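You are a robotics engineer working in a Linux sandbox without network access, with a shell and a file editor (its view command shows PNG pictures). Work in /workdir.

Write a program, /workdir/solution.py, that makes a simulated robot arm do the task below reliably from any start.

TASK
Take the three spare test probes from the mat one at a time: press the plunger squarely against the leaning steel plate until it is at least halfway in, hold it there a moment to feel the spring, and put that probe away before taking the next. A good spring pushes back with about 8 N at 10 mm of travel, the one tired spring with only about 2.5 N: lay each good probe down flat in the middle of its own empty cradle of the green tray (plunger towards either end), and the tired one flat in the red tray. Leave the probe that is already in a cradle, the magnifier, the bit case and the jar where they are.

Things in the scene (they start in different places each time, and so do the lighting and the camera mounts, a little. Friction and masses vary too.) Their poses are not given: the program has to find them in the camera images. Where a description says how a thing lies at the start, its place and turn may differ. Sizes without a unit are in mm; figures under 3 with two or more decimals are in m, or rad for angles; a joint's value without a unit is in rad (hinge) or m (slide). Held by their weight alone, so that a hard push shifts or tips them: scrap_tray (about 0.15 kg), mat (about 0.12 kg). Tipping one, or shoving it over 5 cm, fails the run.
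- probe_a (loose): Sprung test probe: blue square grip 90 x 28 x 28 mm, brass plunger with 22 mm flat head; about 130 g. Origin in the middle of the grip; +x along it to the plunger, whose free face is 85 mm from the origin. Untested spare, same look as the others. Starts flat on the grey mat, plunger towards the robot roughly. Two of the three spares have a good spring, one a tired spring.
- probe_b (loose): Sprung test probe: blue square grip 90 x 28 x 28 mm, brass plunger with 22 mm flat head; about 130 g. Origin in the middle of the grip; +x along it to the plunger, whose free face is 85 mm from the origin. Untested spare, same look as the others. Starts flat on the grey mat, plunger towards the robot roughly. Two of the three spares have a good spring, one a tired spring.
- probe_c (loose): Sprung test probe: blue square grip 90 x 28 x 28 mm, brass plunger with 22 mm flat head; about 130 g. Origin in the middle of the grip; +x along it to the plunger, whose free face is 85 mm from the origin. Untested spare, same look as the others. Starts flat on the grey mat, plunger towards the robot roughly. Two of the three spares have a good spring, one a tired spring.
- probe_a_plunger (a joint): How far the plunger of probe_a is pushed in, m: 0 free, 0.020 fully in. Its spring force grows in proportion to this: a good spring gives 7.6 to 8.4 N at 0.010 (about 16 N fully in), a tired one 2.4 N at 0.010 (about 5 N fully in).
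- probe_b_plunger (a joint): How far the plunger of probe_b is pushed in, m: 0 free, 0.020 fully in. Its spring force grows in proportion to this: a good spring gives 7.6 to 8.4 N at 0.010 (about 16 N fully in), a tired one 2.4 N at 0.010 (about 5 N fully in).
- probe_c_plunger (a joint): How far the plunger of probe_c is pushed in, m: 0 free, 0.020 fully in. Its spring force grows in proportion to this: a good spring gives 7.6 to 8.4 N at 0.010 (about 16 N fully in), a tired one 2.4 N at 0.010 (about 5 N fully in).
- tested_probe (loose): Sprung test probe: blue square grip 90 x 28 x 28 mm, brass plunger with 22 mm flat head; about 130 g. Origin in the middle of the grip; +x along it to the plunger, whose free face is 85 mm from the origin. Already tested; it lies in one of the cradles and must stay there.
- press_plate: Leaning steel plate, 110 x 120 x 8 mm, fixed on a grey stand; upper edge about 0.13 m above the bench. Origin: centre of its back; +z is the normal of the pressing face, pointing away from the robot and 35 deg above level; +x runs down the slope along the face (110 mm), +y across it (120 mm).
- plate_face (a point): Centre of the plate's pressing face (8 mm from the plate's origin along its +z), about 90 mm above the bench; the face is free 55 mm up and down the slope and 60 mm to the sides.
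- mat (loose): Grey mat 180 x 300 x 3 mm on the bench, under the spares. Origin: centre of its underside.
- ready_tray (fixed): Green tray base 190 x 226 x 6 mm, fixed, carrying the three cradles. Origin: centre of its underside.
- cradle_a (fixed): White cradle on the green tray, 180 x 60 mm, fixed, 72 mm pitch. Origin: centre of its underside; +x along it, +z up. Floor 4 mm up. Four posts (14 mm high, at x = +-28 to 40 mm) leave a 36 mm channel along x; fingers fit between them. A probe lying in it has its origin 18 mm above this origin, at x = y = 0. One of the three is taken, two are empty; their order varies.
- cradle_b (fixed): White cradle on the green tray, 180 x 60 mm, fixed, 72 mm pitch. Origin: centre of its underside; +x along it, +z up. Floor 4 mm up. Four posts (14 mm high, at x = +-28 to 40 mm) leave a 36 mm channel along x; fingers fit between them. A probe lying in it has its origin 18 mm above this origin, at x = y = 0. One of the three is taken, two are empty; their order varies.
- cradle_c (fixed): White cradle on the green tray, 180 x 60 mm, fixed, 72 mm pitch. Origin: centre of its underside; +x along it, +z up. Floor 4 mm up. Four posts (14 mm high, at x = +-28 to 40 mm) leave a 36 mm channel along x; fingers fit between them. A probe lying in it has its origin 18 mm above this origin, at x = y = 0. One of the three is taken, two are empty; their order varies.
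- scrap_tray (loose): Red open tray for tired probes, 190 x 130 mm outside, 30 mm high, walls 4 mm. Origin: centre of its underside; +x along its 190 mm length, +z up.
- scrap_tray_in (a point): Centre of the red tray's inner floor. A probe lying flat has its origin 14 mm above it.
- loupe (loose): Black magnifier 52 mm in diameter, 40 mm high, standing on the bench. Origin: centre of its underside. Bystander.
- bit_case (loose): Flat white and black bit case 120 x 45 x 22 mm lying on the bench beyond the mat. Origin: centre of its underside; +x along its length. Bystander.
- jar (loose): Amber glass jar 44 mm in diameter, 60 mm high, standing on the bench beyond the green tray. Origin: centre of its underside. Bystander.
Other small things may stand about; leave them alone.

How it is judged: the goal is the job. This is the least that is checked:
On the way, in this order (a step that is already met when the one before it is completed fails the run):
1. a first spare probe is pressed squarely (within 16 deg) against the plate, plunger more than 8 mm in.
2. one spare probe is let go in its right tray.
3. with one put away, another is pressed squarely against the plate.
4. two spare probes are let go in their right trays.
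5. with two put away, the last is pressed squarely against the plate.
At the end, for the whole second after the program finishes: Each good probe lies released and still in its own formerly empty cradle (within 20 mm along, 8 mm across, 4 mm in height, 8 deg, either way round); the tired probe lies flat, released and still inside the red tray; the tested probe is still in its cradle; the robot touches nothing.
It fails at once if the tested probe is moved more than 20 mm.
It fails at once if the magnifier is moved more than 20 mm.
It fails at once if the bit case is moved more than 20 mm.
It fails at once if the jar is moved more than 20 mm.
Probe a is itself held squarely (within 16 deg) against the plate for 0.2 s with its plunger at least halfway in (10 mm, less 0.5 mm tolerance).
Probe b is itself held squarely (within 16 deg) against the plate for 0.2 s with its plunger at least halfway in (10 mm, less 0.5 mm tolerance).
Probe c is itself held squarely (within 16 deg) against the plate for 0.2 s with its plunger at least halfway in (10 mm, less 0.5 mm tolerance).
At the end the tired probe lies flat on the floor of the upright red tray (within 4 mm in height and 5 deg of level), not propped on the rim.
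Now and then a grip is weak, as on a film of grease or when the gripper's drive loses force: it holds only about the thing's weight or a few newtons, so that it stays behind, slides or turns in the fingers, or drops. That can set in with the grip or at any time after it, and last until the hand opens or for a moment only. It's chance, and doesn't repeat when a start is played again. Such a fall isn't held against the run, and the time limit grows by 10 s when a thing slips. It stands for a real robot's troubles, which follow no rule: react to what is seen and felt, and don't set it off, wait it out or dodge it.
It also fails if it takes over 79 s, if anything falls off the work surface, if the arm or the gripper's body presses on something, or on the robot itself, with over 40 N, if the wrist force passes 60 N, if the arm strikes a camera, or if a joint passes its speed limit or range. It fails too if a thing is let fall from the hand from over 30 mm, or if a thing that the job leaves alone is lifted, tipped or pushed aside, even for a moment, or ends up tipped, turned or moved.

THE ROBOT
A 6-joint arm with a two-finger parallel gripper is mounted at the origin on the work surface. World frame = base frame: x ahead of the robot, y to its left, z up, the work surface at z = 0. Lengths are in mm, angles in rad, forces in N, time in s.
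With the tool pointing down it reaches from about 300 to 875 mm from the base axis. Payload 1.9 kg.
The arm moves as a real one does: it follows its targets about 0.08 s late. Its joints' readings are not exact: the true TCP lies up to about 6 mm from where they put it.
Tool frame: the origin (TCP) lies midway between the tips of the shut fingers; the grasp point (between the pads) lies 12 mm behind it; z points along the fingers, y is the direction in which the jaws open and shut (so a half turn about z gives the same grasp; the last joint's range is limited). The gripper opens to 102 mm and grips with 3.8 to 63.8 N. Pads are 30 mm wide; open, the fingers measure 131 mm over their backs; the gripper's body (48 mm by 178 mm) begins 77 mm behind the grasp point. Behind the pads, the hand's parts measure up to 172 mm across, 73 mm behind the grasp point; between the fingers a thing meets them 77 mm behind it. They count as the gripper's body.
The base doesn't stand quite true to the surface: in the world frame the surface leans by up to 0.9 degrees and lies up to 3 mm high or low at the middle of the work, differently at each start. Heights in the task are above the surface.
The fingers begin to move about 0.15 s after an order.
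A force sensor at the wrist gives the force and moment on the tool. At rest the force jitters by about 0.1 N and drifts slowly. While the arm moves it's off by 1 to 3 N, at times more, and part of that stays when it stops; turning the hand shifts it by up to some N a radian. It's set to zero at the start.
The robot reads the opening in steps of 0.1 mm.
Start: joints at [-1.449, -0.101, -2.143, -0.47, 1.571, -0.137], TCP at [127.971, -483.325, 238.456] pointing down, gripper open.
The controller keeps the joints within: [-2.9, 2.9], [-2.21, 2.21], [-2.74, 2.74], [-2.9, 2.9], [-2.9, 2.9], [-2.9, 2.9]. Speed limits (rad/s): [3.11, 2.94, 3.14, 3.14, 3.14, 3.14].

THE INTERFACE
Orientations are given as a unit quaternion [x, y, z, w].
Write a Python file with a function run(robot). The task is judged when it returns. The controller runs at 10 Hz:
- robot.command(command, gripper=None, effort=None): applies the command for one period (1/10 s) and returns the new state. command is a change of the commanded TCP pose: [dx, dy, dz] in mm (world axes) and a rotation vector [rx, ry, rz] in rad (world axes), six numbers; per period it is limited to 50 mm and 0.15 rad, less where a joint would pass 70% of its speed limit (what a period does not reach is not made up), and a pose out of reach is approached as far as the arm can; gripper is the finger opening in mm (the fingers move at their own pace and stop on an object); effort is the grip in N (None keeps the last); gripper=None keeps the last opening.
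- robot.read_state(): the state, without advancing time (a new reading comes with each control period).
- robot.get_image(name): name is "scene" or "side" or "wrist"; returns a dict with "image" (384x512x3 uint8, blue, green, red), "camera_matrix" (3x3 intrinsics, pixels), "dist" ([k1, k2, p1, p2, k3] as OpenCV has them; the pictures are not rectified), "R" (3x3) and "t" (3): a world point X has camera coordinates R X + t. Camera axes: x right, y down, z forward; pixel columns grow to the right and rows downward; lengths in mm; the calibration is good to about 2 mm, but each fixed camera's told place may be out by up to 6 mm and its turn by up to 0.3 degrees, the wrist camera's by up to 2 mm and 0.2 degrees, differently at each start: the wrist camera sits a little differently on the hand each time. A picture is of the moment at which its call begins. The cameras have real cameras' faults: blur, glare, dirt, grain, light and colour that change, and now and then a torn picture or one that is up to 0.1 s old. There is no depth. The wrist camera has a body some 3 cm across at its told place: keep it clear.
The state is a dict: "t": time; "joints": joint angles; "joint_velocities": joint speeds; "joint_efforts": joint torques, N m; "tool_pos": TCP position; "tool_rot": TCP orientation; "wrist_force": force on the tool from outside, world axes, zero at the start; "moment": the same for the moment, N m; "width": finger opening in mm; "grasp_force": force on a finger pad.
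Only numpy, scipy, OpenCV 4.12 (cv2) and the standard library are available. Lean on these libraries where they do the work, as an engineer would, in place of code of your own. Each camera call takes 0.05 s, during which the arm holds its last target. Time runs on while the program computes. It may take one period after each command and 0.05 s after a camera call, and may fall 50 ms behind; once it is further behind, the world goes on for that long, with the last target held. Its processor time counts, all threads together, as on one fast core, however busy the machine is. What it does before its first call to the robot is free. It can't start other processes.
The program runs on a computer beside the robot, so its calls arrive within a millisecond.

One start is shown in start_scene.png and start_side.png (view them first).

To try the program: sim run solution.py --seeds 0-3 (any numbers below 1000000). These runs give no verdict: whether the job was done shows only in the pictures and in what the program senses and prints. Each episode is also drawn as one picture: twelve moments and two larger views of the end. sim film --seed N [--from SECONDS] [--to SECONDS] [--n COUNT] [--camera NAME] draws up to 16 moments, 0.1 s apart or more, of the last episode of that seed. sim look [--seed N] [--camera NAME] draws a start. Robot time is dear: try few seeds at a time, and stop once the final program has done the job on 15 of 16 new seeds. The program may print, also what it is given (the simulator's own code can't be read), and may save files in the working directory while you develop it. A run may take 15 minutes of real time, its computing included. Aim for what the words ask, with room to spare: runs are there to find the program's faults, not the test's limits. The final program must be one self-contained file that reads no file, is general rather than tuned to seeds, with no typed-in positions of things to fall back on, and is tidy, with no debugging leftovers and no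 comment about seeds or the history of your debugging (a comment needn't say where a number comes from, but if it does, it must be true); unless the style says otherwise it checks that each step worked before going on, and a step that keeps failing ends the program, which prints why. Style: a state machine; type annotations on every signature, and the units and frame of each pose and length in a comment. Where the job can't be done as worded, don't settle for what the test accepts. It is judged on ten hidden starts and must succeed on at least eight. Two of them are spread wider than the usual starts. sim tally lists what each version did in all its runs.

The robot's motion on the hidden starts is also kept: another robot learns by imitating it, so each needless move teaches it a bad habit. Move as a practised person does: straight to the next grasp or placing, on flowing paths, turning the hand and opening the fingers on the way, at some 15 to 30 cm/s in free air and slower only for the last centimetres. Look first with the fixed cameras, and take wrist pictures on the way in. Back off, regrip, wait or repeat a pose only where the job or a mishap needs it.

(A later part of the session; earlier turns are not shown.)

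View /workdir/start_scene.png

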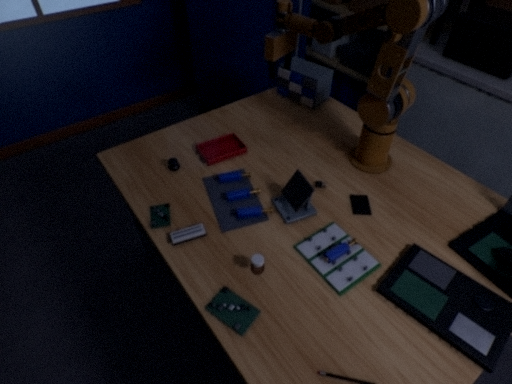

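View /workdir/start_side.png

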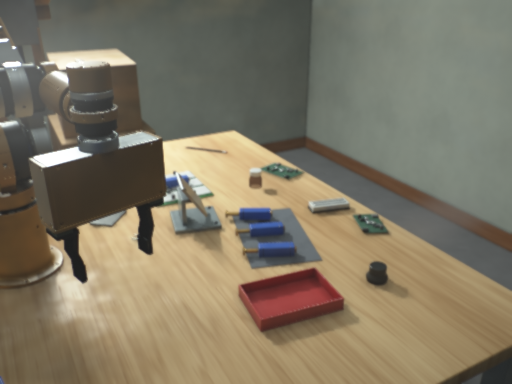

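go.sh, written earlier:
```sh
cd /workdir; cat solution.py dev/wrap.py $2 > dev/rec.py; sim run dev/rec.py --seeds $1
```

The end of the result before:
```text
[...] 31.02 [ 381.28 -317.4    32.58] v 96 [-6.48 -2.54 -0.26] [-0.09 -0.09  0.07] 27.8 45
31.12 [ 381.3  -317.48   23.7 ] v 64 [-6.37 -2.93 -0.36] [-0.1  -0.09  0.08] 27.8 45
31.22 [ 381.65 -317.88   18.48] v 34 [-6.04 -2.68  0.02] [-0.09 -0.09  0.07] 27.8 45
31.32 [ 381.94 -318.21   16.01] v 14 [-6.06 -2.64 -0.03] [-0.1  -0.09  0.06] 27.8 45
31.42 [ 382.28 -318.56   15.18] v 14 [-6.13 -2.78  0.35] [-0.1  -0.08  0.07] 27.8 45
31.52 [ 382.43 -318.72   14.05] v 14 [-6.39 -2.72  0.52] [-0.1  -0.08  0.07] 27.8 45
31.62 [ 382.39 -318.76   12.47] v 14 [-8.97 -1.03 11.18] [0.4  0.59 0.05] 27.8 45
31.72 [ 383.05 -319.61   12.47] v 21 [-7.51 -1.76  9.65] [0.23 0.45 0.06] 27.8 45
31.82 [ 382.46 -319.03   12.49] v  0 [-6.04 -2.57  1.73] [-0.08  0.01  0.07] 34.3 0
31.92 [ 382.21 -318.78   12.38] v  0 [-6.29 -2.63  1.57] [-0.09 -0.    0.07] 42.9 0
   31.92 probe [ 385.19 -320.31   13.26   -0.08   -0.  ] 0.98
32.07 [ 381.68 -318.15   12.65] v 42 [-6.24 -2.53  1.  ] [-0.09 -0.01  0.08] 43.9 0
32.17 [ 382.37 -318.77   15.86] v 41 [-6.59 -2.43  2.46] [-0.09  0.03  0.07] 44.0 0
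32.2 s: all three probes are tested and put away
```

```bash
cd /workdir; cat > dev/ed.py <<'E'
class Ed:
    def __init__(s): s.s=open('/workdir/solution.py').read()
    def rep(s,a,b):
        assert s.s.count(a)==1,(a,s.s.count(a)); s.s=s.s.replace(a,b)
    def between(s,a,b,new):
        i=s.s.index(a);j=s.s.index(b,i);s.s=s.s[:i]+new+s.s[j:]
    def save(s): open('/workdir/solution.py','w').write(s.s)
E
PYTHONPATH=dev python3 - <<'E'
from ed import Ed
e=Ed()
e.rep("""        self.sightings = 0
        for pose""","""        self.sightings = 0
        arm.forces.clear()
        for pose""")
e.rep("due = since_shot >= (4 if to_go > 160 else 3) or","due = since_shot >= (5 if to_go > 160 else 4) or")
e.rep("""            advance = float(np.clip(0.7 * missing, 0, 2.5)) if missing > 1.0 and force < 17 else 0.0
""","""            deep_enough = missing < (2.5 if held else 0.8) or force > 17
            advance = 0.0 if deep_enough else min(0.9 * missing, 2.5)
""")
e.save()
E
time bash dev/go.sh 1-6
```

```text
seed 1: ran (35.21 s, 0.16 s of it while the program computed)
  peaks (forces smoothed over 0.04 s; joint_speed as a share of its limit): {'wrist_N': 24.19, 'joint_speed': 0.41}
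  printed:
    8.7 s: 3.4 N at 14.7 mm, a tired spring
    19.5 s: 11.8 N at 14.4 mm, a good spring
    29.8 s: 11.1 N at 14.2 mm, a good spring
    33.9 s: all three probes are tested and put away
    log 2
seed 2: ran (34.87 s, 0.12 s of it while the program computed)
  peaks (forces smoothed over 0.04 s; joint_speed as a share of its limit): {'wrist_N': 45.97, 'joint_speed': 0.47}
  printed:
    8.2 s: 3.4 N at 14.2 mm, a tired spring
    13.4 s, PICK: the wrist camera did not find the probe
    19.9 s: 11.1 N at 14.2 mm, a good spring
    29.7 s: 10.5 N at 13.2 mm, a good spring
    33.6 s: all three probes are tested and put away
    log 4
seed 3: ran (33.79 s, 0.14 s of it while the program computed)
  peaks (forces smoothed over 0.04 s; joint_speed as a share of its limit): {'wrist_N': 23.66, 'joint_speed': 0.45}
  printed:
    8.1 s: 3.6 N at 14.6 mm, a tired spring
    18.5 s: 11.7 N at 14.3 mm, a good spring
    28.3 s: 11.4 N at 14.3 mm, a good spring
    32.5 s: all three probes are tested and put away
    log 1
seed 4: ran (35.38 s, 0.12 s of it while the program computed)
  peaks (forces smoothed over 0.04 s; joint_speed as a share of its limit): {'wrist_N': 16.61, 'joint_speed': 0.44}
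  printed:
    8.9 s: 11.7 N at 14.4 mm, a good spring
    19.0 s: 3.1 N at 14.0 mm, a tired spring
    30.1 s: 10.6 N at 13.8 mm, a good spring
    34.1 s: all three probes are tested and put away
    log 3
seed 5: ran (34.11 s, 0.16 s of it while the program computed)
  peaks (forces smoothed over 0.04 s; joint_speed as a share of its limit): {'wrist_N': 21.88, 'joint_speed': 0.43}
  printed:
    8.5 s: 11.8 N at 14.7 mm, a good spring
    18.4 s: 11.0 N at 14.0 mm, a good spring
    28.1 s: 3.3 N at 14.5 mm, a tired spring
    32.8 s: all three probes are tested and put away
    log 5
seed 6: ran (41.25 s, 0.15 s of it while the program computed)
  peaks (forces smoothed over 0.04 s; joint_speed as a share of its limit): {'wrist_N': 15.04, 'joint_speed': 0.47}
  printed:
    8.2 s: 3.7 N at 15.0 mm, a tired spring
    19.1 s: 10.9 N at 13.9 mm, a good spring
    26.1 s, PRESS: the probe shifted in the fingers
    36.0 s: 11.7 N at 14.5 mm, a good spring
    40.0 s: all three probes are tested and put away
    log 6
seed 1 drawn, picture: /workdir/pics/film_22_1.png
seed 2 drawn, picture: /workdir/pics/film_22_2.png
seed 3 drawn, picture: /workdir/pics/film_22_3.png
seed 4 drawn, picture: /workdir/pics/film_22_4.png
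seed 5 drawn, picture: /workdir/pics/film_22_5.png
seed 6 drawn, picture: /workdir/pics/film_22_6.png
6 run

real	4m5.059s
user	0m0.062s
sys	0m0.024s
```

```bash
cd /workdir; export OMP_NUM_THREADS=1; cat > dev/win.sh <<'E'
OMP_NUM_THREADS=1 python3 dev/replay.py $1 v 2>&1| cut -c1-120 | awk -v a=$2 -v b=$3 '{t=$1+0; if(t>0)T=t; if(T>=a&&T<=b)print}'
E
cat > dev/wim.py <<'E'
import sys,pickle,cv2,numpy as np
log=pickle.load(open(f'data/r{sys.argv[1]}.pkl','rb'));a,b=map(float,sys.argv[2:4])
ims=[]
for e in log:
    if e[0]=='i' and e[1]=='wrist' and a<=e[3]<=b:
        im=e[2]['image'][:280,56:456].copy();cv2.putText(im,'%.2f'%e[3],(5,20),0,.6,(0,0,255),2);ims.append(im)
ims=ims[:20]
while len(ims)%4: ims.append(ims[0]*0)
cv2.imwrite(sys.argv[4] if len(sys.argv)>4 else 'pics/w.png',np.vstack([np.hstack(ims[i:i+4]) for i in range(0,len(ims),4)]))
E
bash dev/win.sh 4 10.5 15.5; echo; bash dev/win.sh 6 24.5 32; python3 dev/wim.py 6 24.5 33; python3 dev/wim.py 4 10 15 pics/w2.png
```

View /workdir/pics/w.png

View /workdir/pics/w2.png

```text
10.57 [ 577.34 -301.03   20.52] v 64 [-0.2   1.75 -2.23] [-0.01 -0.3  -0.01] 27.8 45
10.67 [ 577.38 -301.39   15.08] v 34 [ 0.14  1.88 -2.01] [-0.02 -0.3   0.  ] 27.8 45
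10.77 [ 577.79 -301.98   12.97] v 14 [-0.1   1.88  4.79] [ 0.17  0.12 -0.02] 27.8 45
10.87 [ 578.16 -302.37   13.  ] v 23 [-0.13  2.22  1.72] [ 0.18 -0.04 -0.05] 27.8 45
10.97 [ 577.7  -302.29   13.37] v  0 [-0.21  1.75 -0.3 ] [-0.01 -0.22 -0.  ] 34.3 0
11.07 [ 577.87 -302.54   13.82] v  0 [-0.15  1.34 -0.15] [-0.02 -0.21 -0.01] 42.8 0
   11.07 probe [ 577.25 -302.35    8.95   -0.05   -0.  ] 0.94
11.22 [ 577.33 -302.25   14.22] v 46 [-0.15  1.72 -0.62] [-0.02 -0.23 -0.01] 43.9 0
11.32 [ 576.67 -301.87   19.14] v107 [-0.57  1.54 -1.12] [-0.01 -0.24 -0.01] 47.6 0
11.42 [ 576.89 -302.     31.78] v169 [ 0.3   1.81 -0.81] [-0.02 -0.23 -0.01] 49.7 0
11.52 [ 577.61 -302.13   50.39] v183 [ 0.13  1.08 -0.86] [-0.06 -0.22  0.  ] 49.9 0
11.67 [ 579.81 -296.92   71.68] v204 [ 0.16  0.16 -0.4 ] [-0.14 -0.22  0.02] 50.0 0
11.77 [ 579.87 -280.77   80.78] v262 [-0.37  0.91 -0.1 ] [-0.11 -0.2   0.01] 50.0 0
11.87 [ 583.53 -256.64   92.48] v280 [0.42 0.4  0.5 ] [-0.06 -0.21  0.  ] 50.0 0
11.97 [ 587.46 -228.9   100.09] v280 [0.05 2.06 1.07] [-0.03 -0.21 -0.01] 50.0 0
12.07 [ 590.57 -200.64  103.32] v280 [ 0.33  1.65 -0.17] [-0.03 -0.21 -0.01] 50.0 0
12.22 [ 594.02 -170.17  104.77] v280 [ 0.73 -0.3   0.21] [-0.15 -0.2   0.04] 50.0 0
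   12.22 probe [610.42 -13.23  23.64  -0.24  -0.  ] 0.46
   12.22 probe [609.38  99.22  23.33  -0.21  -0.  ] 0.50
12.32 [ 596.09 -146.12  103.97] v280 [ 0.09  0.87 -0.1 ] [-0.07 -0.22  0.01] 50.0 0
12.42 [ 599.03 -117.42  103.33] v280 [-0.25  1.86  0.25] [-0.04 -0.21 -0.01] 50.0 0
12.52 [602.38 -89.19 101.51] v278 [ 0.5   0.25 -0.52] [-0.03 -0.21 -0.01] 50.0 0
12.67 [605.86 -59.93  97.22] v254 [-0.03  0.01  0.5 ] [-0.14 -0.2   0.02] 50.0 0
   12.67 probe [608.96 -21.19  21.93  -0.25  -0.  ] 0.52
   12.67 probe [607.42  92.19  25.45  -0.21  -0.  ] 0.38
12.77 [608.79 -40.39  90.91] v223 [0.51 1.48 0.66] [-0.05 -0.22 -0.01] 50.0 0
12.87 [610.89 -21.01  79.96] v192 [-0.03  3.18  0.8 ] [ 0.01 -0.21 -0.02] 50.0 0
12.97 [611.91  -8.92  65.3 ] v162 [0.34 1.98 0.09] [ 0.03 -0.22 -0.03] 50.0 0
13.07 [611.61  -5.15  49.31] v132 [ 0.21  1.92 -0.72] [-0.03 -0.22 -0.01] 50.0 0
13.17 [611.14  -5.03  35.87] v102 [ 0.26  1.49 -0.3 ] [-0.06 -0.22 -0.01] 50.0 0
13.27 [613.5   -6.34  28.44] v 71 [-14.41   2.22  48.8 ] [-1.06  5.   -0.28] 50.0 25
13.37 [616.86  -7.36  28.36] v 87 [-3.68  0.2  25.12] [-0.82  1.71 -0.02] 50.0 13
13.4 s, PICK: the wrist camera did not find the probe
13.47 [614.65  -6.87  30.63] v 41 [-0.44  1.26 -0.58] [-0.07 -0.18  0.  ] 50.0 0
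13.57 [612.78  -6.69  34.54] v 95 [-0.28  1.63 -1.13] [-0.06 -0.21 -0.01] 50.0 0
13.67 [611.83  -6.56  44.24] v148 [-0.01  1.1  -1.19] [-0.06 -0.22 -0.  ] 50.0 0
13.77 [612.84  -6.69  60.58] v162 [ 0.12  1.49 -0.84] [-0.05 -0.23  0.  ] 50.0 0
13.87 [613.88  -6.83  77.74] v135 [ 0.04  1.2  -0.53] [-0.06 -0.22 -0.  ] 50.0 0
13.97 [614.24  -6.88  91.41] v108 [-0.1   1.62  0.5 ] [-0.06 -0.21 -0.01] 50.0 0
14.07 [613.97  -6.84 101.07] v 81 [0.45 1.25 0.14] [-0.06 -0.21 -0.01] 50.0 0
14.17 [613.67  -6.81 107.75] v 53 [0.71 1.26 0.3 ] [-0.06 -0.2  -0.  ] 50.0 0
14.27 [613.55  -6.79 112.06] v 28 [-0.09  1.65 -0.19] [-0.06 -0.22 -0.01] 50.0 0
   14.27 probe [607.63 -23.75  15.72  -0.21  -0.  ] 0.92
   14.27 probe [607.3  -23.41  15.06  -0.21  -0.  ] 0.99
   14.27 probe [608.07 -23.17  16.25  -0.21   0.  ] 0.95
   14.27 probe [606.32 -23.84  12.91  -0.21  -0.03] 0.93
14.67 [613.24  -7.2  113.82] v 42 [0.5  2.11 0.15] [-0.04 -0.22 -0.01] 50.0 0
14.77 [611.81 -10.53 110.95] v 97 [0.22 2.13 0.48] [-0.02 -0.23 -0.02] 50.0 0
14.87 [608.3  -16.72 103.21] v133 [0.18 1.25 0.32] [-0.07 -0.19 -0.  ] 50.0 0
15.02 [605.03 -21.87  87.52] v187 [-0.41  1.08  1.09] [-0.06 -0.2  -0.01] 50.0 0
   15.02 probe [605.59 -23.78  11.13  -0.21  -0.03] 0.93
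   15.02 probe [607.65  88.09  27.33  -0.2   -0.  ] 0.56
15.12 [605.12 -23.4   71.59] v189 [-0.42  1.48  0.8 ] [-0.06 -0.22 -0.01] 50.0 0
15.22 [602.68 -23.84  51.27] v156 [ 0.18  1.97 -1.32] [-0.07 -0.21 -0.01] 50.0 0
15.32 [601.64 -23.82  35.02] v125 [-0.55  1.57  0.05] [-0.06 -0.22 -0.  ] 50.0 0
15.42 [601.75 -23.84  23.32] v 96 [ 0.3   1.3  -0.32] [-0.06 -0.22 -0.  ] 50.0 0

24.55 [707.83  -9.76  29.9 ] v 99 [-4.24 -0.52  0.77] [-0.07 -0.11 -0.08] 50.0 0
24.65 [707.35  -9.71  19.49] v 69 [-4.26 -0.21  0.53] [-0.08 -0.09 -0.07] 50.0 0
24.75 [707.49  -9.72  13.49] v 39 [-4.33 -0.43  0.65] [-0.07 -0.09 -0.09] 50.0 0
24.85 [707.69  -9.75  10.97] v  0 [-4.18 -0.51  0.43] [-0.07 -0.1  -0.08] 50.0 0
24.95 [707.88  -9.77  11.01] v  0 [-4.1  -0.55  1.08] [-0.07 -0.09 -0.08] 43.5 0
25.05 [707.93  -9.7   11.15] v  0 [-4.19 -0.93 -0.2 ] [-0.16 -0.14 -0.05] 27.8 45
25.15 [707.89  -9.7   11.13] v  0 [-4.01 -0.46  0.33] [-0.07 -0.13 -0.09] 27.8 45
   25.15 HAND [  2.66  -0.54 -10.55  -0.     0.26] 0.84 across 2.3 nearer 3.3
25.30 [707.84  -9.69  11.87] v 47 [-3.9  -0.6  -0.49] [-0.08 -0.19 -0.09] 27.8 45
25.40 [706.82  -9.58  16.88] v111 [-4.1  -0.45 -1.55] [-0.08 -0.19 -0.08] 27.8 45
25.50 [706.21  -9.5   29.23] v175 [-4.19 -0.67 -1.48] [-0.08 -0.18 -0.08] 27.8 45
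25.60 [706.98  -9.6   49.35] v226 [-3.33 -1.49 -0.89] [-0.08 -0.27 -0.08] 27.8 45
25.75 [703.35  -7.88  76.32] v245 [-1.47 -1.03 -0.06] [-0.14 -0.37 -0.07] 27.8 45
   25.75 HAND [  7.59  -1.   -13.04  -0.     0.29] 0.76 across 6.7 nearer 0.5
25.90 [688.35  -1.17  94.27] v242 [-1.44 -1.47  0.39] [-0.13 -0.33 -0.06] 27.8 45
   25.90 HAND [  8.52  -0.81 -12.18  -0.     0.33] 0.76 across 6.4 nearer -1.9
26.00 [672.42   5.52 104.74] v133 [-5.57 -0.53 -1.27] [-0.01  0.11 -0.08] 27.8 45
26.10 [664.47  10.14 116.08] v 48 [-5.37 -0.57  0.06] [ 0.01  0.1  -0.09] 27.8 45
26.1 s, PRESS: the probe shifted in the fingers
26.20 [663.27  11.18 119.39] v 36 [-4.86 -0.6  -0.18] [-0.04  0.1  -0.08] 27.8 45
26.30 [666.44  10.04 117.36] v 84 [-5.03 -0.19 -1.44] [-0.01  0.06 -0.09] 27.8 45
26.40 [674.42   6.39 117.7 ] v132 [-4.99  0.12 -2.14] [-0.01  0.02 -0.08] 27.8 45
26.55 [687.83   0.09 119.82] v130 [-5.92 -0.31 -1.2 ] [-0.03  0.04 -0.08] 27.8 45
26.65 [699.04  -4.29 119.82] v124 [-3.04 -0.34  0.85] [-0.07 -0.18 -0.09] 27.8 45
26.75 [707.04  -7.98 109.42] v143 [-2.8  -0.51  0.67] [-0.1  -0.23 -0.08] 27.8 45
26.85 [707.46  -9.17  92.94] v116 [-4.22 -1.16 -0.64] [-0.1  -0.19 -0.09] 27.8 45
26.95 [707.39  -9.19  81.75] v 85 [-3.55 -0.53 -1.44] [-0.08 -0.19 -0.08] 27.8 45
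27.05 [707.97  -9.22  75.83] v 55 [-3.92 -0.47 -0.42] [-0.09 -0.16 -0.08] 27.8 45
27.15 [708.38  -9.24  71.77] v 40 [-3.75 -0.17 -0.43] [-0.08 -0.17 -0.08] 27.8 45
27.25 [708.56  -9.25  67.96] v 40 [-4.19 -0.59  0.11] [-0.08 -0.16 -0.08] 27.8 45
27.35 [708.46  -9.23  63.65] v 40 [-4.16 -1.18 -0.11] [-0.08 -0.16 -0.08] 27.8 45
27.45 [708.26  -9.2   59.14] v 40 [-4.18 -0.45 -0.57] [-0.07 -0.17 -0.08] 27.8 45
27.55 [708.16  -9.18  54.85] v 40 [-4.19 -0.29 -0.42] [-0.08 -0.17 -0.09] 27.8 45
27.65 [708.13  -9.18  50.75] v 40 [-3.79 -0.58 -0.5 ] [-0.08 -0.17 -0.08] 27.8 45
27.75 [708.13  -9.19  46.71] v 40 [-4.5  -0.55 -0.33] [-0.07 -0.16 -0.09] 27.8 45
27.85 [708.12  -9.33  42.7 ] v 40 [-4.42 -0.56 -0.45] [-0.07 -0.17 -0.08] 27.8 45
27.95 [708.11  -9.4   38.67] v 40 [-3.98 -0.87 -0.34] [-0.08 -0.17 -0.08] 27.8 45
28.05 [708.1   -9.4   34.66] v 40 [-4.13 -0.66 -0.29] [-0.08 -0.17 -0.08] 27.8 45
28.15 [708.1   -9.4   30.64] v 40 [-4.26 -0.46  0.07] [-0.08 -0.16 -0.08] 27.8 45
28.25 [708.1   -9.4   26.65] v 40 [-4.2  -0.44 -0.42] [-0.08 -0.16 -0.09] 27.8 45
28.35 [708.1   -9.4   22.64] v 40 [-3.6  -0.53 -0.3 ] [-0.08 -0.16 -0.08] 27.8 45
28.45 [708.1   -9.4   18.64] v 40 [-4.11 -0.16 -0.39] [-0.07 -0.17 -0.08] 27.8 45
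28.55 [708.1   -9.4   14.64] v 40 [-4.24 -0.42 -0.51] [-0.08 -0.17 -0.08] 27.8 45
28.65 [708.35  -9.44  11.01] v 40 [-14.31  -0.33  21.52] [ 0.13  2.92 -0.11] 27.8 45
28.75 [709.14  -9.52   9.56] v 39 [-3.37 -0.38  3.24] [ 0.   -0.15 -0.1 ] 28.0 5
28.85 [708.34  -9.68   9.79] v 25 [-4.   -0.66 -0.15] [-0.08 -0.18 -0.08] 28.0 5
28.95 [708.3   -9.76   9.6 ] v 13 [-5.5   0.2   4.63] [ 0.08  0.19 -0.09] 27.8 45
29.05 [708.28  -9.89   9.67] v  0 [-4.15 -0.69  0.77] [-0.05 -0.1  -0.08] 34.3 0
29.15 [708.08 -10.05   9.59] v  0 [-4.34 -0.86  0.68] [-0.07 -0.09 -0.08] 42.9 0
29.25 [707.61 -10.03  10.16] v 41 [-4.43 -0.88  0.32] [-0.07 -0.11 -0.08] 43.9 0
29.35 [707.18 -10.02  14.92] v 95 [-4.28 -0.07 -0.4 ] [-0.06 -0.1  -0.09] 47.6 0
29.45 [707.49 -10.07  26.26] v148 [-3.92 -0.41  0.58] [-0.07 -0.11 -0.07] 49.7 0
29.55 [708.22 -10.16  43.31] v185 [-3.65 -0.31  0.32] [-0.06 -0.11 -0.07] 49.9 0
29.65 [709.16 -10.27  62.79] v162 [-4.05 -0.24  0.74] [-0.06 -0.09 -0.08] 50.0 0
29.75 [709.72 -10.34  79.68] v135 [-3.59 -0.69  1.41] [-0.06 -0.09 -0.08] 50.0 0
29.85 [709.43 -10.3   92.06] v108 [-4.13 -0.67  0.94] [-0.06 -0.09 -0.08] 50.0 0
29.95 [708.85 -10.24 100.86] v 81 [-3.84 -0.21  0.56] [-0.06 -0.1  -0.08] 50.0 0
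30.05 [708.57 -10.23 107.47] v 53 [-3.91 -0.24  0.8 ] [-0.06 -0.1  -0.08] 50.0 0
30.15 [708.49 -10.23 111.91] v 28 [-4.23 -0.51  0.85] [-0.07 -0.1  -0.08] 50.0 0
   30.15 probe [710.14  -4.8   15.73   0.04   0.  ] 0.37
   30.15 probe [716.09 -10.82  16.92  -0.11   0.  ] 0.92
   30.15 probe [716.46  -8.97  17.81  -0.12  -0.  ] 1.00
   30.15 probe [711.55 -10.53  16.16  -0.16  -0.03] 0.93
30.55 [708.49 -10.22 113.53] v 46 [-4.29 -0.89  0.93] [-0.06 -0.08 -0.07] 50.0 0
30.65 [709.76 -10.47 109.12] v106 [-4.08 -0.59  1.55] [-0.06 -0.09 -0.07] 50.0 0
30.75 [709.72 -10.54  96.41] v168 [-4.02 -0.59  1.09] [-0.07 -0.08 -0.08] 50.0 0
30.90 [707.76 -10.35  74.32] v193 [-4.45 -0.96  1.61] [-0.06 -0.06 -0.09] 50.0 0
   30.90 probe [710.47 -10.51  14.35  -0.16  -0.03] 0.92
31.00 [709.32 -10.54  59.56] v172 [-3.61 -0.66  0.79] [-0.06 -0.1  -0.08] 50.0 0
31.10 [707.52 -10.33  41.25] v136 [-4.15 -0.86  0.25] [-0.06 -0.09 -0.09] 50.0 0
31.20 [706.82 -10.25  27.5 ] v103 [-3.98 -0.61  0.23] [-0.07 -0.1  -0.08] 50.0 0
31.30 [707.22 -10.45  18.71] v 72 [-4.26 -0.12  0.22] [-0.06 -0.1  -0.08] 50.0 0
31.40 [707.56 -10.6   13.08] v 40 [-4.21 -0.43  0.34] [-0.06 -0.1  -0.09] 50.0 0
31.50 [707.52 -10.63  10.2 ] v  0 [-4.43 -0.52  0.35] [-0.07 -0.1  -0.09] 50.0 0
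31.60 [707.67 -10.59  10.16] v  0 [-4.35 -0.49  0.63] [-0.07 -0.09 -0.09] 43.5 0
31.70 [707.71 -10.54  10.25] v  0 [-4.48 -0.98 -0.49] [-0.14 -0.16 -0.06] 27.8 45
31.80 [707.71 -10.52  10.27] v  0 [-4.48 -0.53 -0.46] [-0.08 -0.17 -0.08] 27.8 45
   31.80 HAND [  2.11  -0.64 -10.13  -0.     0.24] 0.76 across 1.4 nearer 2.4
31.95 [707.71 -10.52  11.  ] v 44 [-4.49 -0.63 -1.1 ] [-0.08 -0.2  -0.08] 27.8 45
```

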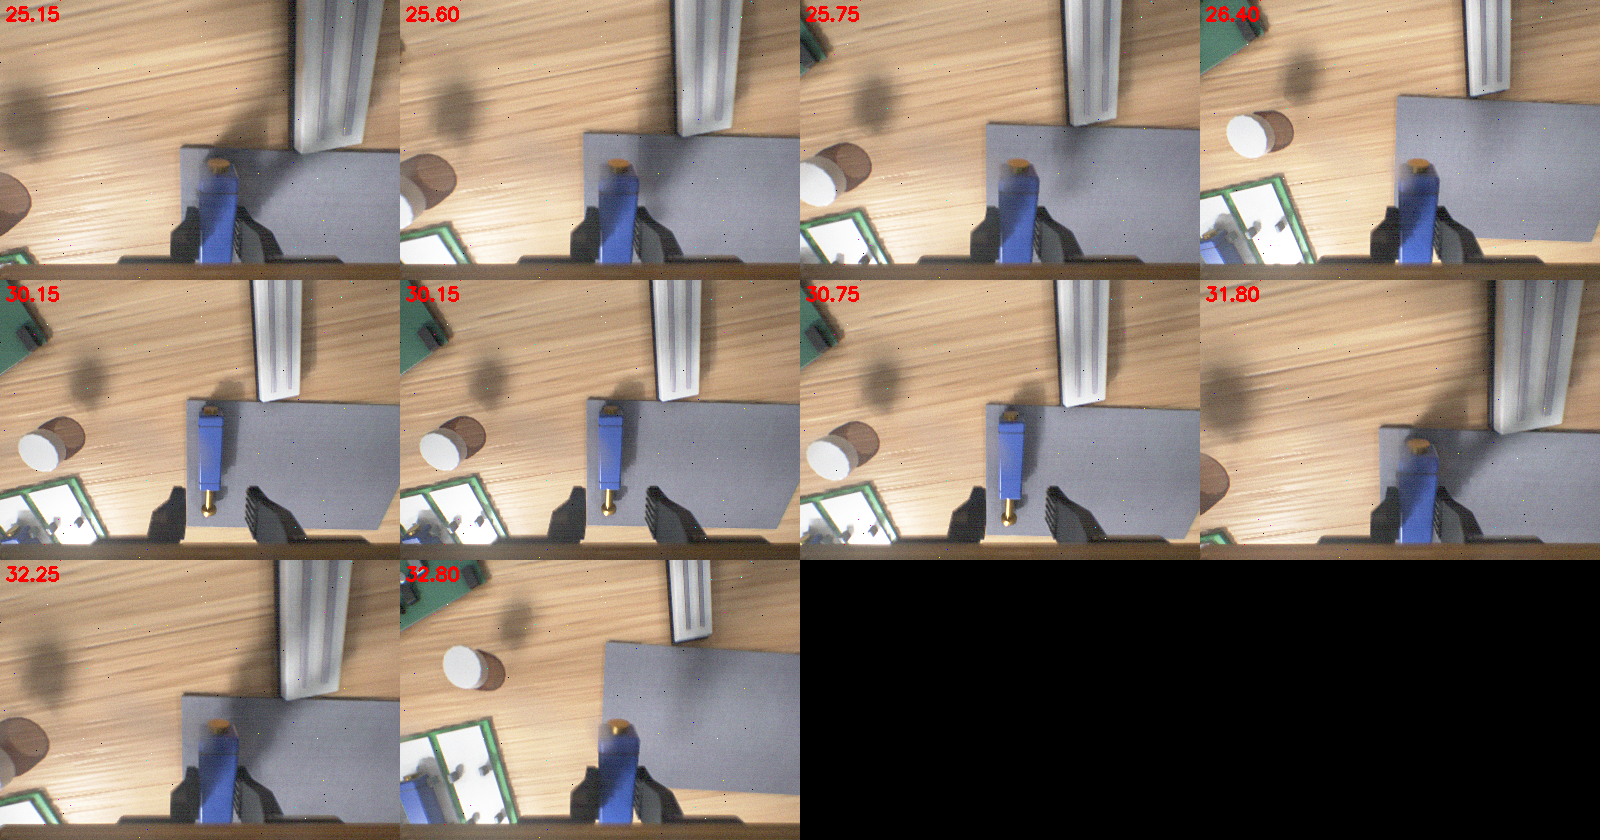

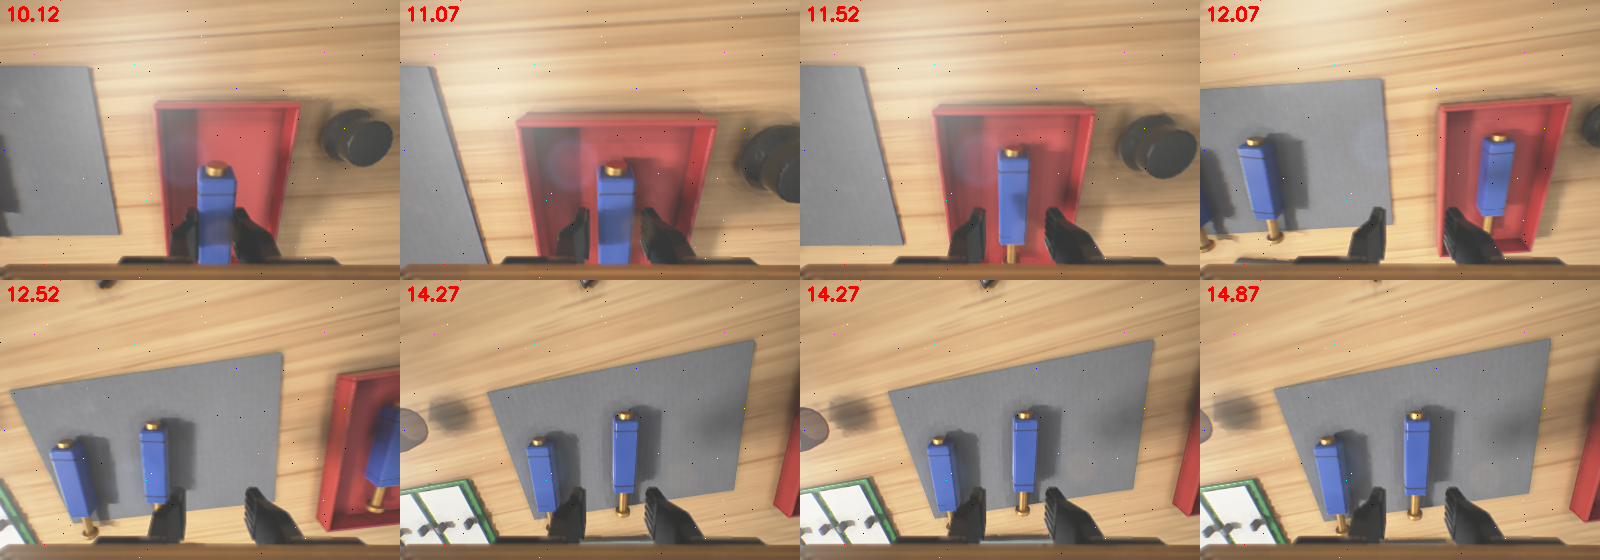

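```bash
cd /workdir; cp solution.py dev/v1.py; export OMP_NUM_THREADS=1
cat > dev/harvest.py <<'E'
"""Replay logs with the version that made them; keep every fit problem and placing height."""
import sys,pickle,importlib,io,contextlib; sys.path[:0]=['.','dev']
import numpy as np
S=importlib.import_module(sys.argv[1])
for k in sys.argv[2:]:
    log=pickle.load(open(f'data/r{k}.pkl','rb'));out=[]
    class R:
        i=0;t=0
        def nx(s,k):
            e=log[s.i];s.i+=1;assert e[0]==k;return e
        def read_state(s): return s.nx('s')[1]
        def get_image(s,n): return s.nx('i')[2]
        def command(s,c,gripper=None,effort=None): x=s.nx('c')[1];s.t=x['t'];return x
    r=R();fe=S.fit_edges;j=S.Job(r);N={id(S.PROBE):'PROBE',id(S.PLATE):'PLATE',id(S.READY):'READY',id(S.SCRAP):'SCRAP'}
    def f2(v,t):
        f,sh=fe(v,t)
        if v.doubt<2 and (sh or v.doubt==0): out.append(dict(t=r.t,v=(v.image.astype('f2'),v.matrix,v.rot,v.shift,v.doubt,v.clear),name=N[id(t.shape)],pose=t.pose.copy(),fit=f.pose,share=sh,first=j.grip_seen is None))
        return f,sh
    S.fit_edges=f2;sf=j.arm.set_fingers
    def s2(o):
        if o==S.RELEASE_OPENING: print(k,'place',j.spare.good,'early %.1f'%(j.arm.pose[2]-7-j.spare.thing.pose[2]),'tray z %.1f'%(j.ready if j.spare.good else j.scrap).pose[2],'home z %.1f'%j.spare.home[2],'seen',j.grip_seen.round(1),'peak %.0f'%(np.ptp([f[2] for f in j.arm.forces])))
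        sf(o)
    j.arm.set_fingers=s2
    try: j.run()
    except Exception as e: print(k,'diverged',r.t,repr(e))
    S.fit_edges=fe;pickle.dump(out,open(f'data/h{k}.pkl','wb'))
E
python3 dev/harvest.py v1 1 2 3 4 5 6 | grep -v spring
PYTHONPATH=dev python3 - <<'E'
from ed import Ed
e=Ed()
e.between("def fit_edges(","def track(",'''def edge_contrast(view: View, shape: Shape, pixels: Array, normal: Array, reach: int) -> Array:
    """Edge strength along each sample's normal, at whole pixels from -reach to reach."""
    steps = np.arange(-reach - 1, reach + 2)
    colours = view.sample(view.image, pixels[:, None] + normal[:, None] * steps[:, None])
    profile = colours @ shape.colour.T
    if shape is PLATE:
        return np.linalg.norm(profile[:, :-2] - profile[:, 2:], axis=-1)
    profile = profile[..., 0] / (colours.sum(-1) + DARK)    # shading drops out
    return profile[:, :-2] - profile[:, 2:]


def swelling(view: View, shape: Shape, pose: Pose, index: Array) -> Array:
    """Pixels by which the rounded outline lies beyond each sample."""
    scale = view.matrix[1, 1] / (to_world(pose, shape.points[index]) @ view.rot[2] + view.shift[2])
    return (shape.kind[index] == Edge.COLOURED.value) * shape.rounding * scale


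def slide_to_edges(view: View, thing: Thing) -> Array:
    """The shift (mm) across the line of sight that puts most of a thing's outline on edges."""
    shape, pose = thing.shape, thing.pose
    index, normal = edge_samples(view, shape, pose)
    if len(index) < MIN_SAMPLES:
        return np.zeros(3)
    pixels = view.project(to_world(pose, shape.points[index]))
    pixels += normal * swelling(view, shape, pose, index)[:, None]
    per_pixel = (pose[:3] @ view.rot[2] + view.shift[2]) / np.diag(view.matrix)[:2]     # mm
    span = int(np.clip(22 / per_pixel[0], 2, 20))
    contrast = edge_contrast(view, shape, pixels, normal, 2 * span)
    contrast = maximum_filter1d(np.sqrt(np.maximum(contrast, 0)), 3, axis=1)
    shifts = np.mgrid[-span:span + 1, -span:span + 1].reshape(2, -1).T
    votes = contrast[np.arange(len(index)), np.rint(shifts @ normal.T).astype(int) + 2 * span].mean(1)
    votes *= 1 - 0.1 * np.linalg.norm(shifts, axis=1) / span
    return (shifts[votes.argmax()] * per_pixel) @ view.rot[:2]


def fit_edges(view: View, thing: Thing) -> tuple[Thing, float]:
    """Kalman update of a thing's pose from its edges in a view.

    Returns the updated thing and the share of the visible edge samples that agree with it.
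    """
    shape = thing.shape
    slide = make_pose(slide_to_edges(view, thing) if shape is PROBE else (0, 0, 0))
    pose, before = thing.pose + slide, thing.spread + np.outer(slide, slide)
    prior = before + spread(view.doubt, view.doubt, view.doubt / 400, 0.0)
    prior_info = np.zeros((6, 6))       # the sixth unknown is the outline's blooming, in pixels
    prior_info[:5, :5], prior_info[5, 5] = np.linalg.inv(prior), 1 / 0.5 ** 2
    nudges = np.diag([0.1, 0.1, 0.1, 1e-3, 1e-3])
    posterior, bloom, share = prior, 0.0, 0.0
    for widest in (6, 3, 3) if shape is PROBE else (12, 6, 3, 3):
        index, normal = edge_samples(view, shape, pose)
        if len(index) < MIN_SAMPLES:
            return thing, 0.0
        pixels = view.project(to_world(np.vstack([pose, pose + nudges]), shape.points[index]))
        jacobian = ((pixels[1:] - pixels[0]) * normal).sum(-1).T / np.diag(nudges)
        reach = np.minimum(np.sqrt(((jacobian @ posterior) * jacobian).sum(1)) * 2 + widest / 4 + 1, widest)
        signed = shape.kind[index] != Edge.CREASE.value
        outline = pixels[0] + normal * (swelling(view, shape, pose, index) + bloom * signed)[:, None]

        # Each sample takes the edge that is strongest and nearest, to a fraction of a pixel.
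        contrast = edge_contrast(view, shape, outline, normal, widest + 1)
        middle, steps = contrast[:, 1:-1], np.arange(-widest, widest + 1)
        peaks = (middle >= contrast[:, :-2]) & (middle > contrast[:, 2:]) & (middle > 0.012)
        merit = peaks * np.sqrt(np.abs(middle)) * np.exp(-0.5 * (steps / reach[:, None]) ** 2)
        best, rows = merit.argmax(1), np.arange(len(index))
        left, top, right = (contrast[rows, best + k] for k in range(3))
        found = peaks[rows, best]
        if found.sum() < MIN_SAMPLES / 2:
            return thing, 0.0
        offset = steps[best] + found * 0.5 * (left - right) / np.minimum(left + right - 2 * top, -1e-6)
        weight = found * np.clip(top / np.median(top[found]), 0.0, 1.0)

        jacobian = np.column_stack([jacobian, signed])
        state, step = np.append(pose - thing.pose, bloom), np.zeros(6)
        for scale in (widest / 2, widest / 4, widest / 6):
            robust = weight / (1 + ((offset - jacobian @ step) / scale) ** 2)
            info = prior_info + (jacobian.T * robust) @ jacobian
            step = np.linalg.solve(info, jacobian.T @ (robust * offset) - prior_info @ state)
        pose, bloom = pose + step[:5], bloom + step[5]
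        posterior = np.linalg.inv(info)[:5, :5]
        share = float(np.mean(found & (np.abs(offset - jacobian @ step) < 1.0)))
    gain = before @ prior_info[:5, :5]
    return Thing(shape, thing.pose + gain @ (pose - thing.pose),
                 before - gain @ (prior - posterior) @ gain.T), share


''')
e.rep("from scipy.interpolate import BSpline\n","from scipy.interpolate import BSpline\nfrom scipy.ndimage import maximum_filter1d\n")
e.rep("""vision

@dataclass""","""vision

DARK = 0.5          # added to a pixel's brightness before dividing by it, against grain
MIN_SAMPLES = 20    # fewest edge samples worth a fit


@dataclass""")
e.save()
E
cat > dev/ev.py <<'E'
import sys,pickle,importlib,time; sys.path[:0]=['.','dev']
import numpy as np
np.set_printoptions(precision=2,suppress=True,linewidth=170)
S=importlib.import_module(sys.argv[1])
if len(sys.argv)>2: exec(sys.argv[2])
rng=np.random.default_rng(0);import glob
W={}
for f in sorted(glob.glob('data/h*.pkl')):
    H=[];dz=[]
    for e in pickle.load(open(f,'rb')):
        v=S.View(e['v'][0].astype('f4'),*e['v'][1:]);sh=getattr(S,e['name'])
        if v.doubt==0:
            if e['first']: ref=None;p=e['pose']
            g,s=S.fit_edges(v,S.Thing(sh,p,S.spread(4,4,.003,.12)))
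            if ref is None: ref=p=g.pose;dz.append(round(g.pose[2]-e['pose'][2],1))
            tails=np.array([S.to_world(q,np.array([[45.0,0,8]]))[0] for q in (ref,g.pose)])
            H.append((s,np.linalg.norm(np.diff(v.project(tails),axis=0)),abs(np.diff(np.linalg.norm(tails-v.eye,axis=1))[0])))
        elif e['share']>.7:
            a,s=S.fit_edges(v,S.Thing(sh,e['fit'],S.spread(6,4,.05)))
            d=np.r_[rng.normal(0,7,2),rng.normal(0,3),rng.normal(0,.04),0]
            b,s2=S.fit_edges(v,S.Thing(sh,e['fit']+d,S.spread(6,4,.05)))
            c=np.array([0,0,0 if e['name']=='PROBE' else 10.]);px=np.linalg.norm(v.project(a.pose[:3]+c)-v.project(b.pose[:3]+c))
            W.setdefault(e['name'],[]).append((s,s2,px,a.pose[2]-e['fit'][2]))
    H=np.array(H);print(f,'share',np.sort(H[:,0])[:3],'across',np.sort(H[:,1])[-3:],'nearer',np.sort(H[:,2])[-3:],np.array(dz))
for n,w in W.items():
    w=np.array(w);bad=w[:,2]>3
    print(n,len(w),'share pct',np.percentile(w[:,0],[2,10,50]),'wrong',bad.sum(),'their shares',np.sort(w[bad,1])[-8:],'dz',w[:,3].mean().round(2),w[:,3].std().round(2))
E
(python3 dev/ev.py v1 >/tmp/a & python3 dev/ev.py solution >/tmp/b & python3 dev/ev.py solution S.DARK=0.2 >/tmp/c &  python3 dev/ev.py solution S.DARK=1.2 >/tmp/d; wait); tail -n 20 /tmp/a /tmp/b /tmp/c /tmp/d
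```

```text
1 place False early 0.2 tray z -6.7 home z 12.2 seen [  0.2  -0.1 -10.3  -0.    0.3] peak 14
1 place True early -2.2 tray z -2.3 home z 11.3 seen [ 1.  -0.  -9.7 -0.   0.3] peak 15
1 place True early -2.6 tray z -2.7 home z 11.2 seen [ 1.9 -0.1 -9.6 -0.   0.2] peak 21
32.5 s: all three probes are tested and put away
2 place False early 6.0 tray z -3.5 home z 14.2 seen [  0.6   1.1 -12.9  -0.    0.2] peak 24
2 place True early 0.1 tray z -2.5 home z 12.5 seen [ -0.2   1.4 -11.    0.    0.2] peak 13
2 place True early 0.3 tray z -1.9 home z 12.5 seen [  1.3   1.4 -10.7   0.    0.2] peak 14
33.9 s: all three probes are tested and put away
3 place True early -0.1 tray z -2.8 home z 13.5 seen [ 0.9  0.2 -9.8 -0.   0.2] peak 15
3 place False early 2.5 tray z -1.9 home z 12.6 seen [ 2.5  0.1 -9.3 -0.   0.2] peak 16
3 place True early -0.7 tray z -3.1 home z 12.4 seen [ 0.2  0.1 -9.7  0.   0.2] peak 20
34.1 s: all three probes are tested and put away
4 place False early 8.6 tray z -9.0 home z 17.8 seen [  0.3   0.2 -13.6   0.    0.2] peak 7
13.4 s, PICK: the wrist camera did not find the probe
4 place True early -1.5 tray z 0.7 home z 17.4 seen [ 1.8 -0.6 -9.5 -0.   0.2] peak 11
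4 place True early 5.7 tray z 1.3 home z 20.4 seen [  3.    0.1 -13.4  -0.    0.2] peak 18
33.6 s: all three probes are tested and put away
5 place True early -3.6 tray z 0.8 home z 6.8 seen [-3.2 -0.5 -9.9 -0.   0.2] peak 14
5 place True early -3.4 tray z 0.7 home z 11.1 seen [  1.2  -0.8 -10.7  -0.    0.2] peak 20
5 place False early -0.1 tray z -11.5 home z 8.3 seen [  2.6  -1.1 -10.2  -0.    0.3] peak 11
32.8 s: all three probes are tested and put away
6 place False early 0.5 tray z -0.8 home z 13.4 seen [ -0.2  -0.7 -10.2   0.    0.3] peak 12
6 place True early -0.6 tray z 1.2 home z 15.7 seen [  1.9  -0.5 -10.8   0.    0.3] peak 9
26.1 s, PRESS: the probe shifted in the fingers
6 place None early -1.0 tray z -0.8 home z 15.2 seen [  2.7  -0.5 -10.6  -0.    0.3] peak 22
6 place True early -0.3 tray z 1.4 home z 15.2 seen [  2.1  -0.6 -10.1  -0.    0.2] peak 15
40.0 s: all three probes are tested and put away
==> /tmp/a <==
data/h1.pkl share [0.7  0.74 0.76] across [0.61 0.62 0.64] nearer [1.55 1.59 2.01] [-3.  -2.4 -2.3]
data/h2.pkl share [0.76 0.78 0.8 ] across [0.31 0.36 0.38] nearer [1.71 1.91 2.81] [-5.4 -3.4 -3.1]
data/h3.pkl share [0.78 0.8  0.82] across [0.58 0.66 0.69] nearer [1.14 1.29 1.85] [-2.8 -2.1 -2.5]
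data/h4.pkl share [0.72 0.75 0.75] across [2.57 2.57 2.59] nearer [2.96 3.29 4.2 ] [-6.  -1.9 -5.6]
data/h5.pkl share [0.86 0.86 0.88] across [0.25 0.25 0.34] nearer [1.72 1.74 1.9 ] [-1.9 -3.1 -2.5]
data/h6.pkl share [0.65 0.68 0.68] across [5.86 6.4  6.73] nearer [1.71 1.8  7.67] [-2.8 -3.4 -3.3 -2.8]
PROBE 97 share pct [0.72 0.79 0.93] wrong 21 their shares [0.72 0.73 0.74 0.75 0.75 0.76 0.81 0.91] dz -1.3 1.61
PLATE 11 share pct [0.72 0.77 0.82] wrong 3 their shares [0.   0.48 0.48] dz -0.43 1.01
SCRAP 20 share pct [0.69 0.86 0.95] wrong 1 their shares [0.77] dz -0.1 2.61
READY 31 share pct [0.71 0.73 0.87] wrong 0 their shares [] dz -0.46 0.89

==> /tmp/b <==
data/h1.pkl share [0.79 0.8  0.8 ] across [1.15 1.22 1.23] nearer [2.34 2.43 2.6 ] [-2.  -1.6 -1.4]
data/h2.pkl share [0.76 0.8  0.8 ] across [0.54 0.57 0.62] nearer [2.4  2.43 2.57] [-3.8 -2.3 -3.4]
data/h3.pkl share [0.73 0.79 0.8 ] across [1.75 1.76 1.76] nearer [3.16 3.52 4.38] [-1.6 -1.8 -1.4]
data/h4.pkl share [0.68 0.8  0.81] across [3.24 3.24 3.25] nearer [3.55 3.57 3.91] [-5.3 -1.8 -5.1]
data/h5.pkl share [0.85 0.88 0.89] across [0.78 0.79 0.92] nearer [1.98 1.99 2.47] [-0.7 -2.1 -1.5]
data/h6.pkl share [0.64 0.67 0.69] across [0.72 0.77 0.81] nearer [3.1  3.23 3.41] [-1.5 -1.9 -2.2 -1.3]
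PROBE 97 share pct [0.7  0.79 0.93] wrong 3 their shares [0.   0.73 0.86] dz -0.89 1.67
PLATE 11 share pct [0.  0.  0.8] wrong 4 their shares [0.   0.   0.48 0.48] dz -0.4 1.02
SCRAP 20 share pct [0.28 0.79 0.94] wrong 1 their shares [0.] dz -0.3 2.43
READY 31 share pct [0.75 0.76 0.9 ] wrong 0 their shares [] dz -0.25 0.97

==> /tmp/c <==
data/h1.pkl share [0.77 0.78 0.8 ] across [1.35 1.41 1.41] nearer [2.51 2.73 2.89] [-1.7 -1.2 -0.8]
data/h2.pkl share [0.76 0.78 0.78] across [0.64 0.69 0.72] nearer [2.57 2.62 2.73] [-3.5 -2.1 -3.1]
data/h3.pkl share [0.69 0.74 0.77] across [1.86 1.87 1.88] nearer [3.29 3.9  4.6 ] [-1.3 -1.3 -1. ]
data/h4.pkl share [0.72 0.79 0.8 ] across [3.33 3.35 3.35] nearer [3.75 3.76 4.03] [-5.2 -1.8 -5. ]
data/h5.pkl share [0.8  0.84 0.85] across [0.95 0.96 1.07] nearer [1.82 1.9  2.38] [-0.3 -1.9 -1.2]
data/h6.pkl share [0.62 0.68 0.68] across [0.75 0.83 0.87] nearer [3.22 3.23 3.25] [-1.4 -1.4 -2.  -1.1]
PROBE 97 share pct [0.73 0.8  0.92] wrong 3 their shares [0.   0.73 0.86] dz -0.88 1.69
PLATE 11 share pct [0.  0.  0.8] wrong 4 their shares [0.   0.   0.48 0.48] dz -0.4 1.02
SCRAP 20 share pct [0.28 0.79 0.93] wrong 1 their shares [0.] dz -0.36 2.42
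READY 31 share pct [0.75 0.76 0.9 ] wrong 0 their shares [] dz -0.22 0.99

==> /tmp/d <==
data/h1.pkl share [0.76 0.8  0.8 ] across [0.95 1.02 1.02] nearer [1.86 1.91 2.01] [-2.2 -1.8 -1.8]
data/h2.pkl share [0.78 0.78 0.84] across [0.39 0.4  0.44] nearer [2.3  2.36 2.43] [-4.1 -2.5 -3.7]
data/h3.pkl share [0.76 0.81 0.83] across [1.49 1.49 1.51] nearer [2.85 2.91 3.95] [-1.8 -2.3 -1.9]
data/h4.pkl share [0.64 0.74 0.75] across [3.07 3.07 3.09] nearer [3.17 3.3  3.54] [-5.3 -1.8 -5.1]
data/h5.pkl share [0.85 0.92 0.92] across [0.59 0.62 0.71] nearer [2.11 2.13 2.39] [-1.  -2.3 -1.8]
data/h6.pkl share [0.64 0.64 0.67] across [0.8  0.83 0.92] nearer [3.   3.2  3.31] [-1.7 -2.1 -2.3 -1.6]
PROBE 97 share pct [0.7  0.8  0.93] wrong 5 their shares [0.   0.61 0.73 0.81 0.82] dz -0.87 1.58
PLATE 11 share pct [0.  0.  0.8] wrong 4 their shares [0.   0.   0.48 0.48] dz -0.4 1.02
SCRAP 20 share pct [0.28 0.79 0.94] wrong 1 their shares [0.] dz -0.21 2.45
READY 31 share pct [0.75 0.76 0.89] wrong 0 their shares [] dz -0.29 0.96
```

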